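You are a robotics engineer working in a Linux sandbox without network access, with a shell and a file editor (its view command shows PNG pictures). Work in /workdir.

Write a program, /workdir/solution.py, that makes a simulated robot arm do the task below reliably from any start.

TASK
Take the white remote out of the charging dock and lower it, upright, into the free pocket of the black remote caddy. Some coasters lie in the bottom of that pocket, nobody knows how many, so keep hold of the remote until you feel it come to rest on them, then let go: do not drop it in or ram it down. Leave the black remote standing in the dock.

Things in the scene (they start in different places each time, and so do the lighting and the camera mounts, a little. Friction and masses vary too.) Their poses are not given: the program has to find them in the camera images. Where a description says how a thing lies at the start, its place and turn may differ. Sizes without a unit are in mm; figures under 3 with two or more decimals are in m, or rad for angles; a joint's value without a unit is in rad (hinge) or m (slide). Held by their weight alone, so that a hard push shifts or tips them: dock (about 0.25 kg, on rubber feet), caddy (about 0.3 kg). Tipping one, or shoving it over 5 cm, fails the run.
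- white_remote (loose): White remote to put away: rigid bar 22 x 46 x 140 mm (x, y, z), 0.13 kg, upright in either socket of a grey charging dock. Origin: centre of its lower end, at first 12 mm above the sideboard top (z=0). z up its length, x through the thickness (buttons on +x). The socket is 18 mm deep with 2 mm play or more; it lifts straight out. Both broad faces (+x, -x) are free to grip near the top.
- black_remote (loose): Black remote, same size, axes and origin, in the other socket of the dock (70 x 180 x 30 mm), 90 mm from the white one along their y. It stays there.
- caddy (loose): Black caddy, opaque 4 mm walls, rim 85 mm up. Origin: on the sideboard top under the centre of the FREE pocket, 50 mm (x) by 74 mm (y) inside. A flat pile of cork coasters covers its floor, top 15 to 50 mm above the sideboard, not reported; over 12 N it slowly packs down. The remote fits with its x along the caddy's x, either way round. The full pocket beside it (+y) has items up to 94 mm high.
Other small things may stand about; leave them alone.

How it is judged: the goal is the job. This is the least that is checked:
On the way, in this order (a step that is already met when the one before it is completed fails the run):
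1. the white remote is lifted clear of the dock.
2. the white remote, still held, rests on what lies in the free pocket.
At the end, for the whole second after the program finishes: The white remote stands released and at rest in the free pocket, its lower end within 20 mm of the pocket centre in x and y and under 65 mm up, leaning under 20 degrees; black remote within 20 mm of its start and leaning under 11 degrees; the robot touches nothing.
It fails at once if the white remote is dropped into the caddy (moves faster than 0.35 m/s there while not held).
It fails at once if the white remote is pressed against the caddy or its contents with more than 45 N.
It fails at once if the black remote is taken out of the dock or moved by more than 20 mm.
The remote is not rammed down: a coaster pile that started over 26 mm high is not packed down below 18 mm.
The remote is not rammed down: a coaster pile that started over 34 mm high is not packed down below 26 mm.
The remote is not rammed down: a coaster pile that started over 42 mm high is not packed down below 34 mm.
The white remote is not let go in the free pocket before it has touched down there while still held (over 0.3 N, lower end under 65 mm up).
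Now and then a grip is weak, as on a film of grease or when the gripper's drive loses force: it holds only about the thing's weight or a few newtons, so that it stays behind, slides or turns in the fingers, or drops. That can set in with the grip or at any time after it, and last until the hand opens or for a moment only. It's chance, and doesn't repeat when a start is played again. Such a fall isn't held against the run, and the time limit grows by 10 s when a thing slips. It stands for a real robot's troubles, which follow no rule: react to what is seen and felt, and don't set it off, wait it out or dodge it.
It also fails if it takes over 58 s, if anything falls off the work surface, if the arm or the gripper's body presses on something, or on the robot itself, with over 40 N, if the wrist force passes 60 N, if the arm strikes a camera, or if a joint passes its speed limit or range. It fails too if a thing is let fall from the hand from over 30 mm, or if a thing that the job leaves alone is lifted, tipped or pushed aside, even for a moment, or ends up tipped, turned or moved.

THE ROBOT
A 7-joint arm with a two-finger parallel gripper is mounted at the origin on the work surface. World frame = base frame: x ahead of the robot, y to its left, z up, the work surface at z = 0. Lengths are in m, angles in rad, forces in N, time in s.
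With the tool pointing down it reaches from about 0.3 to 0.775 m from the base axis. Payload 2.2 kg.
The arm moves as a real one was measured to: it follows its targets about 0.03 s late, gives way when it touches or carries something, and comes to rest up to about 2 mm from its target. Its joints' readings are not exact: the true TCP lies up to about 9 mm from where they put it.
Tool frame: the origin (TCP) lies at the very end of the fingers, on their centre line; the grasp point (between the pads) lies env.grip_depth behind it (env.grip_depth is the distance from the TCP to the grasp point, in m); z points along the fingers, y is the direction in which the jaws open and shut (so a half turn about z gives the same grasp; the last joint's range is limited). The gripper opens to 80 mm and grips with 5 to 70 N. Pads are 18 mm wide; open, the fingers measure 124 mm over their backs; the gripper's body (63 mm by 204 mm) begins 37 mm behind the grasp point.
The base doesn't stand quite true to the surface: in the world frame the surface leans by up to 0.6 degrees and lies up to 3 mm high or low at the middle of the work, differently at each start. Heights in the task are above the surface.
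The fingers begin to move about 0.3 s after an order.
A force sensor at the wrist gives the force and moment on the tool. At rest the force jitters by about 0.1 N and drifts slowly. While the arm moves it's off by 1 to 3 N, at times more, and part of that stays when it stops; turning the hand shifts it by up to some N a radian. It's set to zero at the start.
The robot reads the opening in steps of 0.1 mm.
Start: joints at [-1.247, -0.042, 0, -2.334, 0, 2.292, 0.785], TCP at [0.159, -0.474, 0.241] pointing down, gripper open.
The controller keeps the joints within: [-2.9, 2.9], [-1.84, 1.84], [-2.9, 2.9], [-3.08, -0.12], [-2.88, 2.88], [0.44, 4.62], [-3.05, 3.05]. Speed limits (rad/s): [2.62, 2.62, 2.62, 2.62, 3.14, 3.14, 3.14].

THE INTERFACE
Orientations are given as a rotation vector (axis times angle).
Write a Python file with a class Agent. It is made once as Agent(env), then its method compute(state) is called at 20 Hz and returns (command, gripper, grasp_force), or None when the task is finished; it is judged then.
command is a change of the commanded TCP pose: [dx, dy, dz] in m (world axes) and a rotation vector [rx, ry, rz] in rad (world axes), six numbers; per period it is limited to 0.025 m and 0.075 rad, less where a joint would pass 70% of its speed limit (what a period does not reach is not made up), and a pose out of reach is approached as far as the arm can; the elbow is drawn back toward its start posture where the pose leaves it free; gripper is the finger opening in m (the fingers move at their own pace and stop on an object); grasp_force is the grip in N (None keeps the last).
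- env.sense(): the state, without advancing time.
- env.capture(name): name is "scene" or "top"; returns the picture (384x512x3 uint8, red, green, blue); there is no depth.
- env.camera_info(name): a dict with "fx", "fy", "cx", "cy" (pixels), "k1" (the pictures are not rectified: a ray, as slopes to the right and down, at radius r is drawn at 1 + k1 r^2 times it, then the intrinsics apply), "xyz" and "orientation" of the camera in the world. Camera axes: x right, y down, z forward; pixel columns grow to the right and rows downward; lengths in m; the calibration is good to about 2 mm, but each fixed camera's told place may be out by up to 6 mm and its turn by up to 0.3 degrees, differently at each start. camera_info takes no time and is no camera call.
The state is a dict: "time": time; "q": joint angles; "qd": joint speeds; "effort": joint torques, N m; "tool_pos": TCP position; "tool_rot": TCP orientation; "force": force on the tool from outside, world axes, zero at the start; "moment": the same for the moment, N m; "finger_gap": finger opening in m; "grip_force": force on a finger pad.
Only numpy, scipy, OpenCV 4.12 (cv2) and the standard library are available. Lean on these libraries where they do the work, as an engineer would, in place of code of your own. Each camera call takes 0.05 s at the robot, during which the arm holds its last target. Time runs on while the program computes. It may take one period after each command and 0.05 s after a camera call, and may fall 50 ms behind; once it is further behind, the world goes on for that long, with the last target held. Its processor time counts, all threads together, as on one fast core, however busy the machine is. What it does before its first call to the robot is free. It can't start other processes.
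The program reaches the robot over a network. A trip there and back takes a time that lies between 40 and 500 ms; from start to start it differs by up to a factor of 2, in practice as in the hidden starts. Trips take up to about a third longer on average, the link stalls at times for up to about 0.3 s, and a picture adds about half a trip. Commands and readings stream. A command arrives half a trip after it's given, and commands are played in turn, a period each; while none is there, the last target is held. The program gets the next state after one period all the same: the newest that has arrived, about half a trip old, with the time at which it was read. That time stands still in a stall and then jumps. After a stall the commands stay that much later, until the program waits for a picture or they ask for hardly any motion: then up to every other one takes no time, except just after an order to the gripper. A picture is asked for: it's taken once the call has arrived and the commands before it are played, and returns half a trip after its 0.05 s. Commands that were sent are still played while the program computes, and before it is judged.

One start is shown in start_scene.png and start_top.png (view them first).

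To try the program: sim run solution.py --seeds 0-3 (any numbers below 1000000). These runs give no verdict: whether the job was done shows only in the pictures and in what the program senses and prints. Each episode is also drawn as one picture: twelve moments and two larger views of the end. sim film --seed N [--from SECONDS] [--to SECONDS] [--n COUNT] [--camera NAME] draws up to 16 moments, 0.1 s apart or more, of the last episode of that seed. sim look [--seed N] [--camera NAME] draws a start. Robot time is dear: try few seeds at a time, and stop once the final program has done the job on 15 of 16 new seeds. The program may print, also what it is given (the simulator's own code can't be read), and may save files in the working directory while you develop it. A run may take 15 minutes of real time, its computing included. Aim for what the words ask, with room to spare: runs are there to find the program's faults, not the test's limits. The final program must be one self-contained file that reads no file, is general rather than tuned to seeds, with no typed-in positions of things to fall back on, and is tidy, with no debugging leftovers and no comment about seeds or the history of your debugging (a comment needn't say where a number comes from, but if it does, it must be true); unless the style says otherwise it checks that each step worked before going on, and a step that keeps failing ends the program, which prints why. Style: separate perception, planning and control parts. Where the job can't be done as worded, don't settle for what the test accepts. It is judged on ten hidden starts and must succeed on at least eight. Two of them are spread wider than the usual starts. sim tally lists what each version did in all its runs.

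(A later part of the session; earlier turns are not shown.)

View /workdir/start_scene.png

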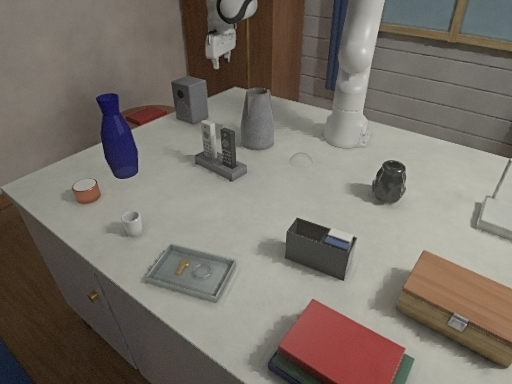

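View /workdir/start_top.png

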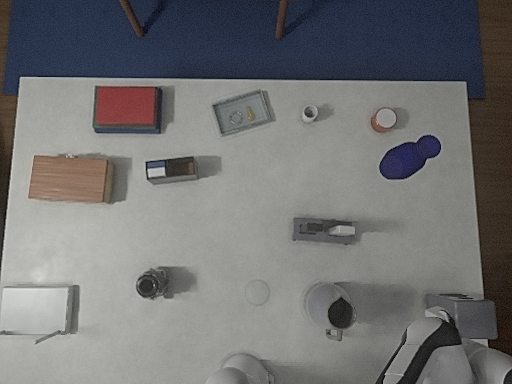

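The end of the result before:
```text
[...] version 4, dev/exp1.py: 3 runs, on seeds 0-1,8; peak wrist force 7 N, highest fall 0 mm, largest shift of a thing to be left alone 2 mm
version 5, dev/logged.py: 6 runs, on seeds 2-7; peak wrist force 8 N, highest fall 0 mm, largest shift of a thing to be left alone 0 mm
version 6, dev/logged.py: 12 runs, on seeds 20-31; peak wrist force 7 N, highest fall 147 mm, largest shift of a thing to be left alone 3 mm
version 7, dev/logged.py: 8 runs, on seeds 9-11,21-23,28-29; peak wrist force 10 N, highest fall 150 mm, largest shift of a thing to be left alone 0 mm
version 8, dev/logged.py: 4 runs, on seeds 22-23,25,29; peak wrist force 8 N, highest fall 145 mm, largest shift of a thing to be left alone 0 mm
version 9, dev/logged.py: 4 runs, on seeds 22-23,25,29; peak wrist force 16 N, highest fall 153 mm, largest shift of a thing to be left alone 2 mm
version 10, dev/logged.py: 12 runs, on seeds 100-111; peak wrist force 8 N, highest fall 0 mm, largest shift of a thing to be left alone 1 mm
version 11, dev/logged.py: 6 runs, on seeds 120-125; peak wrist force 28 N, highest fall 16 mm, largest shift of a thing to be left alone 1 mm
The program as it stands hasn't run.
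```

```bash
cd /workdir && sed -n 810,876p solution.py; echo ......; sed -n 1175,1257p solution.py
```

```bash
cd /workdir && cat > dev/pk.py <<'E'
import sys,pickle,numpy as np
np.set_printoptions(precision=2,suppress=True,linewidth=200)
for n in sys.argv[1:]:
    d=pickle.load(open(f'data/run_{n}.pkl','rb')); L=d['log']
    i=int(np.argmax([np.linalg.norm(l[0]['force']) for l in L])); print(n)
    for st,tp,g,f,h in L[max(0,i-22):i+10:2]:
        print('%.2f'%st['time'],(st['tool_pos']*1e3).round(1),'lead',((tp-st['tool_pos'])*1e3).round(1),st['force'],'%.1f %.1f'%(st['finger_gap']*1e3,st['grip_force']),h)
E
python dev/pk.py g_120 g_123 g_125
```

```text
        places = [Pose.level(radius * np.cos(bearing), radius * np.sin(bearing),
                             self.perception.caddy.p[2], bearing + yaw) @ lying
                  for radius in (0.45, 0.5, 0.55, 0.6) for bearing in np.arange(-40, 41, 5) * DEG
                  for yaw in np.array([-120, -90, 90, 120]) * DEG]
        # The room that the remote needs, with a hand leaning over its top end.
        along, across = np.mgrid[-0.03:0.3:0.015, -0.11:0.111:0.011].reshape(2, -1)
        room = lying.inverse()(np.column_stack(
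            [along - REMOTE_MIDDLE[2], across, np.maximum(0, along - REMOTE_SIZE[2]) / 2]))

        def awkwardness(place):
            taken = sum(solid.contains(pose.inverse()(place(room)), 10 * MM).mean()
                        for solid, pose in self.perception.furniture)
            return (20 * (taken + self.perception.clutter(place(room)).mean())
                    + np.linalg.norm(place.p - self.perception.remote.p))

        for place in sorted(places, key=awkwardness)[:12]:
            tool = place @ in_hand.inverse()
            if (self.joints_for([tool, overhead(tool)], OPEN_GAP) is not None
                    and self.grasp_for_pocket(place, q)):
                return place
        raise Failure("there is no clear place to lay the remote down")

    def clutter(self, tool):
        """A cost for other things that may stand in the hand's way."""
        points = tool(HAND_ROOM)
        return 0.05 * self.perception.clutter(points[points[:, 2] < TALLEST_THING]).sum()

    def grip_at(self, along, axes):
        """The tool in the remote's frame, its pads this far along the remote."""
        return Pose(along * Z + self.grip_depth * axes[:, 2], axes)

    def try_pick(self, pick, width):
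        """A plan for this grip, kept off the surface, or None if it cannot be made."""
        plan = GraspPlan(pick, width)
        lowest = (self.perception.caddy.inverse() @ pick)(hand_solid(plan.gap).points)[:, 2].min()
        plan.pick = pick.shifted(max(0, 3 * MM - lowest) * Z)
        way_in = [plan.pick @ Pose.level(z=-back) for back in (0, APPROACH)]
        plan.joints = self.joints_for([*way_in, overhead(way_in[-1])], plan.gap)
        return None if plan.joints is None else plan

    def joints_for(self, tools, gap):
        """Joint angles for the first tool pose if all are clear and within reach, else None."""
        hand = hand_solid(gap)
        for tool, (solid, pose) in itertools.product(tools, self.perception.furniture):
            relative = pose.inverse() @ tool
            if (solid.contains(relative(hand.points), 3 * MM).any()
                    or hand.contains(relative.inverse()(solid.points), 3 * MM).any()):
                return None
        joints = tool_to_joints(tools[0])
        if joints is None or tool_to_joints(tools[-1]) is None:
            return None
        return joints

    def carry_height(self, start, goal, q):
        """Height of the remote's lower end on the way: no more than what stands there calls for."""
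        black = self.perception.dock(-SOCKET_Y * Y)
        path = swing_path(start, goal, q, 1, 2)
        nearest = min(np.linalg.norm((pose.p - black)[:2]) for pose in path)
        low_is_clear = nearest > 80 * MM and max(tilt(start), tilt(goal)) < 10 * DEG
        return LOW_CARRY if low_is_clear else HIGH_CARRY


# ==================================================================================================
# Control
# ==================================================================================================

STIFFNESS = 1700.0      # N/m by which the arm gives way
......
        yield from arm.swing(goal, 0.4, 0.6)

    def set_down(self):
        """Aim by sight and lower the remote until it is felt to rest on the coasters."""
        arm, perception, height = self.arm, self.perception, 0.0
        for _ in range(3):
            slid, _ = yield from self.check_hold(9 * MM if tilt(arm.tool) > LEANING else 4 * MM)
            if slid < 6 * MM and abs(height - RIM_HEIGHT) < 20 * MM:
                # It met the rim, whose known height settles the depth that the camera cannot tell.
                ray = self.held.p - perception.cameras[0].pose.p
                self.in_hand = arm.tool.inverse() @ self.held.shifted(
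                    ray / ray[2] * (RIM_HEIGHT - height))
            yield from arm.move(self.over_pocket(RIM_HEIGHT + 14 * MM), 0.2, 0.5)
            yield from self.check_hold(2 * MM)
            yield from arm.move(self.over_pocket(RIM_HEIGHT + 10 * MM), 0.05, 0.4)
            # Briskly to 10 mm above the highest pile; then slowly, to below the lowest pile by as
            # much as a weakly held remote can slide up before it meets the gripper's body.
            touched = ((yield from arm.probe(-Z, RIM_HEIGHT - HIGHEST_PILE, 0.04, 7 * MM))
                       or (yield from arm.probe(-Z, 70 * MM, 0.016, 5.5 * MM)))
            height = perception.caddy.inverse()(self.held.p)[2]
            if touched and height < HIGHEST_PILE + 12 * MM:
                self.report(f"remote rests on the coasters, {height / MM:.0f} mm up")
                return
            self.report(f"no proper touchdown, {height / MM:.0f} mm up; aiming again")
            yield from arm.move(self.over_pocket(LOW_CARRY), 0.1, 0.4)
        raise Failure("the remote does not come to rest in the pocket")

    def check_result(self):
        """Let go and see that the remote stands in the pocket."""
        arm, perception, placed = self.arm, self.perception, self.held
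        yield from self.let_go()
        yield from arm.move(arm.target.shifted(40 * MM * Z))
        yield from arm.settle()
        seen = perception.confirm_remote(self.look(CAMERAS[:1]), arm.hand, placed)
        if not (seen and self.stands_in_pocket()):
            if arm.time > LAST_FRESH_START:
                raise Failure("the remote is set down but not seen to stand, and time is up")
            yield from self.search(placed.p)
            if not self.stands_in_pocket():
                raise Regrip("the remote did not stay upright in the pocket")
        foot = perception.caddy.inverse()(perception.remote.p) / MM
        self.report(f"done: the remote stands ({foot[0]:.0f}, {foot[1]:.0f}) mm from the pocket's "
                    f"centre and leans {perception.remote.lean / DEG:.0f} degrees")

    def stands_in_pocket(self):
        return self.perception.in_pocket(8 * MM) and self.perception.remote.lean < 12 * DEG

    def let_go(self):
        """Open the fingers and draw them back."""
        arm = self.arm
        yield from arm.open(self.plan.gap)
        if arm.target.p[2] < TRANSIT_HEIGHT - APPROACH:
            yield from arm.move(arm.target @ Pose.level(z=-APPROACH), 0.15, 0.6)

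    def search(self, lost_at):
        """Take the arm out of the cameras' way and find the remote."""
        yield from self.arm.move(overhead(self.arm.target))
        yield from self.arm.swing(self.parking)
        self.perception.find_remote(self.look(), lost_at)
        remote = self.perception.remote
        self.report(f"remote found at {remote.p.round(3)}, leaning {remote.lean / DEG:.0f} degrees")

    @property
    def held(self):
        return self.arm.tool @ self.in_hand

    def over_pocket(self, height):
        """Tool pose that holds the remote upright over the pocket's centre at this height."""
        return self.perception.caddy @ self.plan.seat.at_height(height) @ self.in_hand.inverse()

    def check_hold(self, leeway):
        """See how the remote sits in the hand; returns how far and through what angle it moved."""
        arm, perception = self.arm, self.perception
        yield from arm.settle()
        pictures = self.look(CAMERAS if tilt(arm.tool) > LEANING else CAMERAS[:1])
        expected = self.held
        seen = perception.held_remote(pictures, arm.hand, expected, leeway)
        if seen is None:
            self.report("the held remote is not made out; going by the arm's readings")
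            seen = expected
        self.in_hand = arm.tool.inverse() @ seen
        perception.track_furniture(pictures[:1], [arm.hand, (REMOTE, seen)])
        return expected.apart(seen)
```

```text
g_120
11.87 [614.  288.7 147. ] lead [ -0.2   0.3 -11.5] [-3.29 -2.38 20.66] 21.2 39.8 True
11.97 [614.  288.8 147. ] lead [ -0.2   0.2 -11.5] [-3.28 -2.23 20.72] 21.2 39.8 True
12.07 [614.  288.8 147. ] lead [ -0.2   0.2 -11.5] [-3.28 -2.21 20.72] 21.2 39.8 True
12.17 [614.  288.8 147. ] lead [ -0.2   0.2 -11.5] [-3.2  -2.22 20.68] 21.2 39.8 True
12.27 [614.  288.8 147. ] lead [ -0.2   0.2 -11.5] [-3.27 -2.26 20.74] 21.2 39.8 True
12.37 [614.  288.8 147. ] lead [ -0.2   0.2 -11.5] [-3.33 -2.23 20.71] 21.2 39.8 True
12.47 [614.  288.8 147. ] lead [ -0.2   0.2 -11.5] [-3.31 -2.17 20.7 ] 21.2 39.8 True
12.57 [614.  288.8 147. ] lead [ -0.2   0.2 -13. ] [-3.45 -2.2  20.66] 21.2 39.8 True
12.68 [613.9 288.8 146.9] lead [ -0.2   0.2 -15.5] [-3.32 -2.12 22.36] 21.2 39.8 True
12.72 [613.9 288.8 146.8] lead [ -0.1   0.2 -15.4] [-3.55 -1.96 24.54] 21.2 39.9 True
12.88 [614.  289.2 146.7] lead [ -0.2  -0.2 -15.3] [-3.86 -2.22 26.43] 21.2 39.8 True
12.97 [614.  289.1 146.7] lead [ -0.3  -0.1 -15.3] [-3.83 -2.07 26.59] 21.2 39.9 True
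13.07 [614.  289.1 146.7] lead [ -0.3  -0.1 -15.3] [-4.   -1.95 26.57] 21.2 39.9 True
13.17 [614.  289.1 146.7] lead [ -0.3  -0.1 -15.2] [-3.91 -2.04 26.45] 21.2 39.8 True
13.28 [614.  289.1 146.7] lead [ -0.3  -0.1 -15.2] [-3.89 -1.98 26.55] 21.2 39.9 True
13.37 [614.  289.1 146.7] lead [ -0.3  -0.1 -15.2] [-4.02 -1.96 26.52] 21.2 39.9 True
g_123
15.27 [411.1 143.5 197. ] lead [-2.2 -0.1 -8.8] [-1.1  -4.88 17.04] 21.7 40.0 True
15.37 [411.1 143.5 197. ] lead [-2.2 -0.1 -8.8] [-1.23 -4.89 17.1 ] 21.7 40.0 True
15.47 [411.1 143.5 197. ] lead [-2.2 -0.1 -8.8] [-1.18 -4.74 16.97] 21.7 40.0 True
15.57 [411.1 143.5 197. ] lead [-2.3 -0.1 -8.8] [-1.18 -4.87 17.1 ] 21.7 40.0 True
15.67 [411.1 143.5 197. ] lead [-2.3 -0.1 -8.8] [-1.08 -4.94 16.96] 21.7 40.0 True
15.77 [411.1 143.5 197. ] lead [-2.3 -0.1 -8.8] [-1.14 -4.79 16.96] 21.7 40.0 True
15.87 [411.1 143.5 197. ] lead [-2.3 -0.1 -8.8] [-1.08 -4.82 17.04] 21.7 40.0 True
15.97 [411.1 143.5 197. ] lead [-2.3 -0.1 -8.8] [-1.12 -4.8  16.94] 21.7 40.0 True
16.06 [411.1 143.5 197. ] lead [-2.3 -0.1 -9.3] [-1.19 -4.89 17.  ] 21.7 40.0 True
16.17 [411.1 143.5 197. ] lead [ -2.3  -0.1 -11.8] [-1.26 -4.85 17.4 ] 21.7 40.0 True
16.27 [411.3 143.5 196.9] lead [ -2.4  -0.1 -12.9] [-2.19 -5.05 22.2 ] 21.7 40.1 True
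16.38 [411.4 143.5 196.8] lead [ -2.6  -0.2 -12.8] [-3.56 -5.47 27.18] 21.7 40.2 True
16.47 [411.4 143.5 196.8] lead [ -2.6  -0.2 -12.8] [-3.53 -5.48 27.07] 21.7 40.2 True
16.57 [411.4 143.5 196.8] lead [ -2.6  -0.2 -12.8] [-3.59 -5.47 27.02] 21.7 40.2 True
16.67 [411.4 143.5 196.8] lead [ -2.6  -0.2 -12.8] [-3.52 -5.69 27.06] 21.7 40.2 True
16.77 [411.4 143.5 196.8] lead [ -2.6  -0.2 -12.8] [-3.58 -5.5  26.96] 21.7 40.2 True
g_125
12.57 [568.5 189.3 151.2] lead [ -3.4  -1.9 -15.5] [-4.98  0.88 25.88] 21.2 40.3 True
12.67 [568.6 189.7 151.1] lead [ -3.6  -2.3 -15.4] [-4.92  1.28 26.69] 21.2 40.3 True
12.77 [568.6 189.6 151.1] lead [ -3.6  -2.2 -15.4] [-4.85  1.3  26.85] 21.2 40.3 True
12.87 [568.7 189.6 151.1] lead [ -3.6  -2.2 -15.4] [-4.99  1.27 26.93] 21.2 40.3 True
12.97 [568.6 189.6 151.1] lead [ -3.6  -2.2 -15.4] [-4.86  1.3  26.85] 21.2 40.3 True
13.07 [568.6 189.6 151.1] lead [ -3.6  -2.2 -15.4] [-4.95  1.2  27.01] 21.2 40.3 True
13.16 [568.6 189.6 151.1] lead [ -3.6  -2.2 -15.4] [-4.89  1.13 26.98] 21.2 40.3 True
13.27 [568.6 189.6 151.1] lead [ -3.6  -2.2 -15.4] [-4.88  1.23 27.07] 21.2 40.3 True
13.36 [568.6 189.6 151.1] lead [ -3.6  -2.2 -15.4] [-4.76  1.19 26.96] 21.2 40.3 True
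13.47 [568.6 189.6 151.1] lead [ -3.6  -2.2 -15.4] [-4.89  1.32 26.99] 21.2 40.3 True
13.57 [568.6 189.6 151.1] lead [ -3.6  -2.2 -15.4] [-4.87  1.16 27.09] 21.2 40.3 True
13.67 [568.6 189.6 151.1] lead [ -3.6  -2.2 -15.3] [-4.86  1.3  27.22] 21.2 40.3 True
13.77 [568.6 189.6 151.1] lead [ -3.6  -2.2 -15.4] [-4.89  1.14 26.99] 21.2 40.3 True
13.86 [568.6 189.6 151.1] lead [ -3.6  -2.2 -12.7] [-4.83  1.17 27.22] 21.2 40.3 True
13.97 [568.7 189.6 151.2] lead [ -3.7  -2.2 -12.8] [-5.35  1.01 23.92] 21.2 40.3 True
14.07 [568.7 189.6 151.2] lead [ -3.7  -2.2 -12.8] [-5.22  1.14 24.24] 21.2 40.3 True
```

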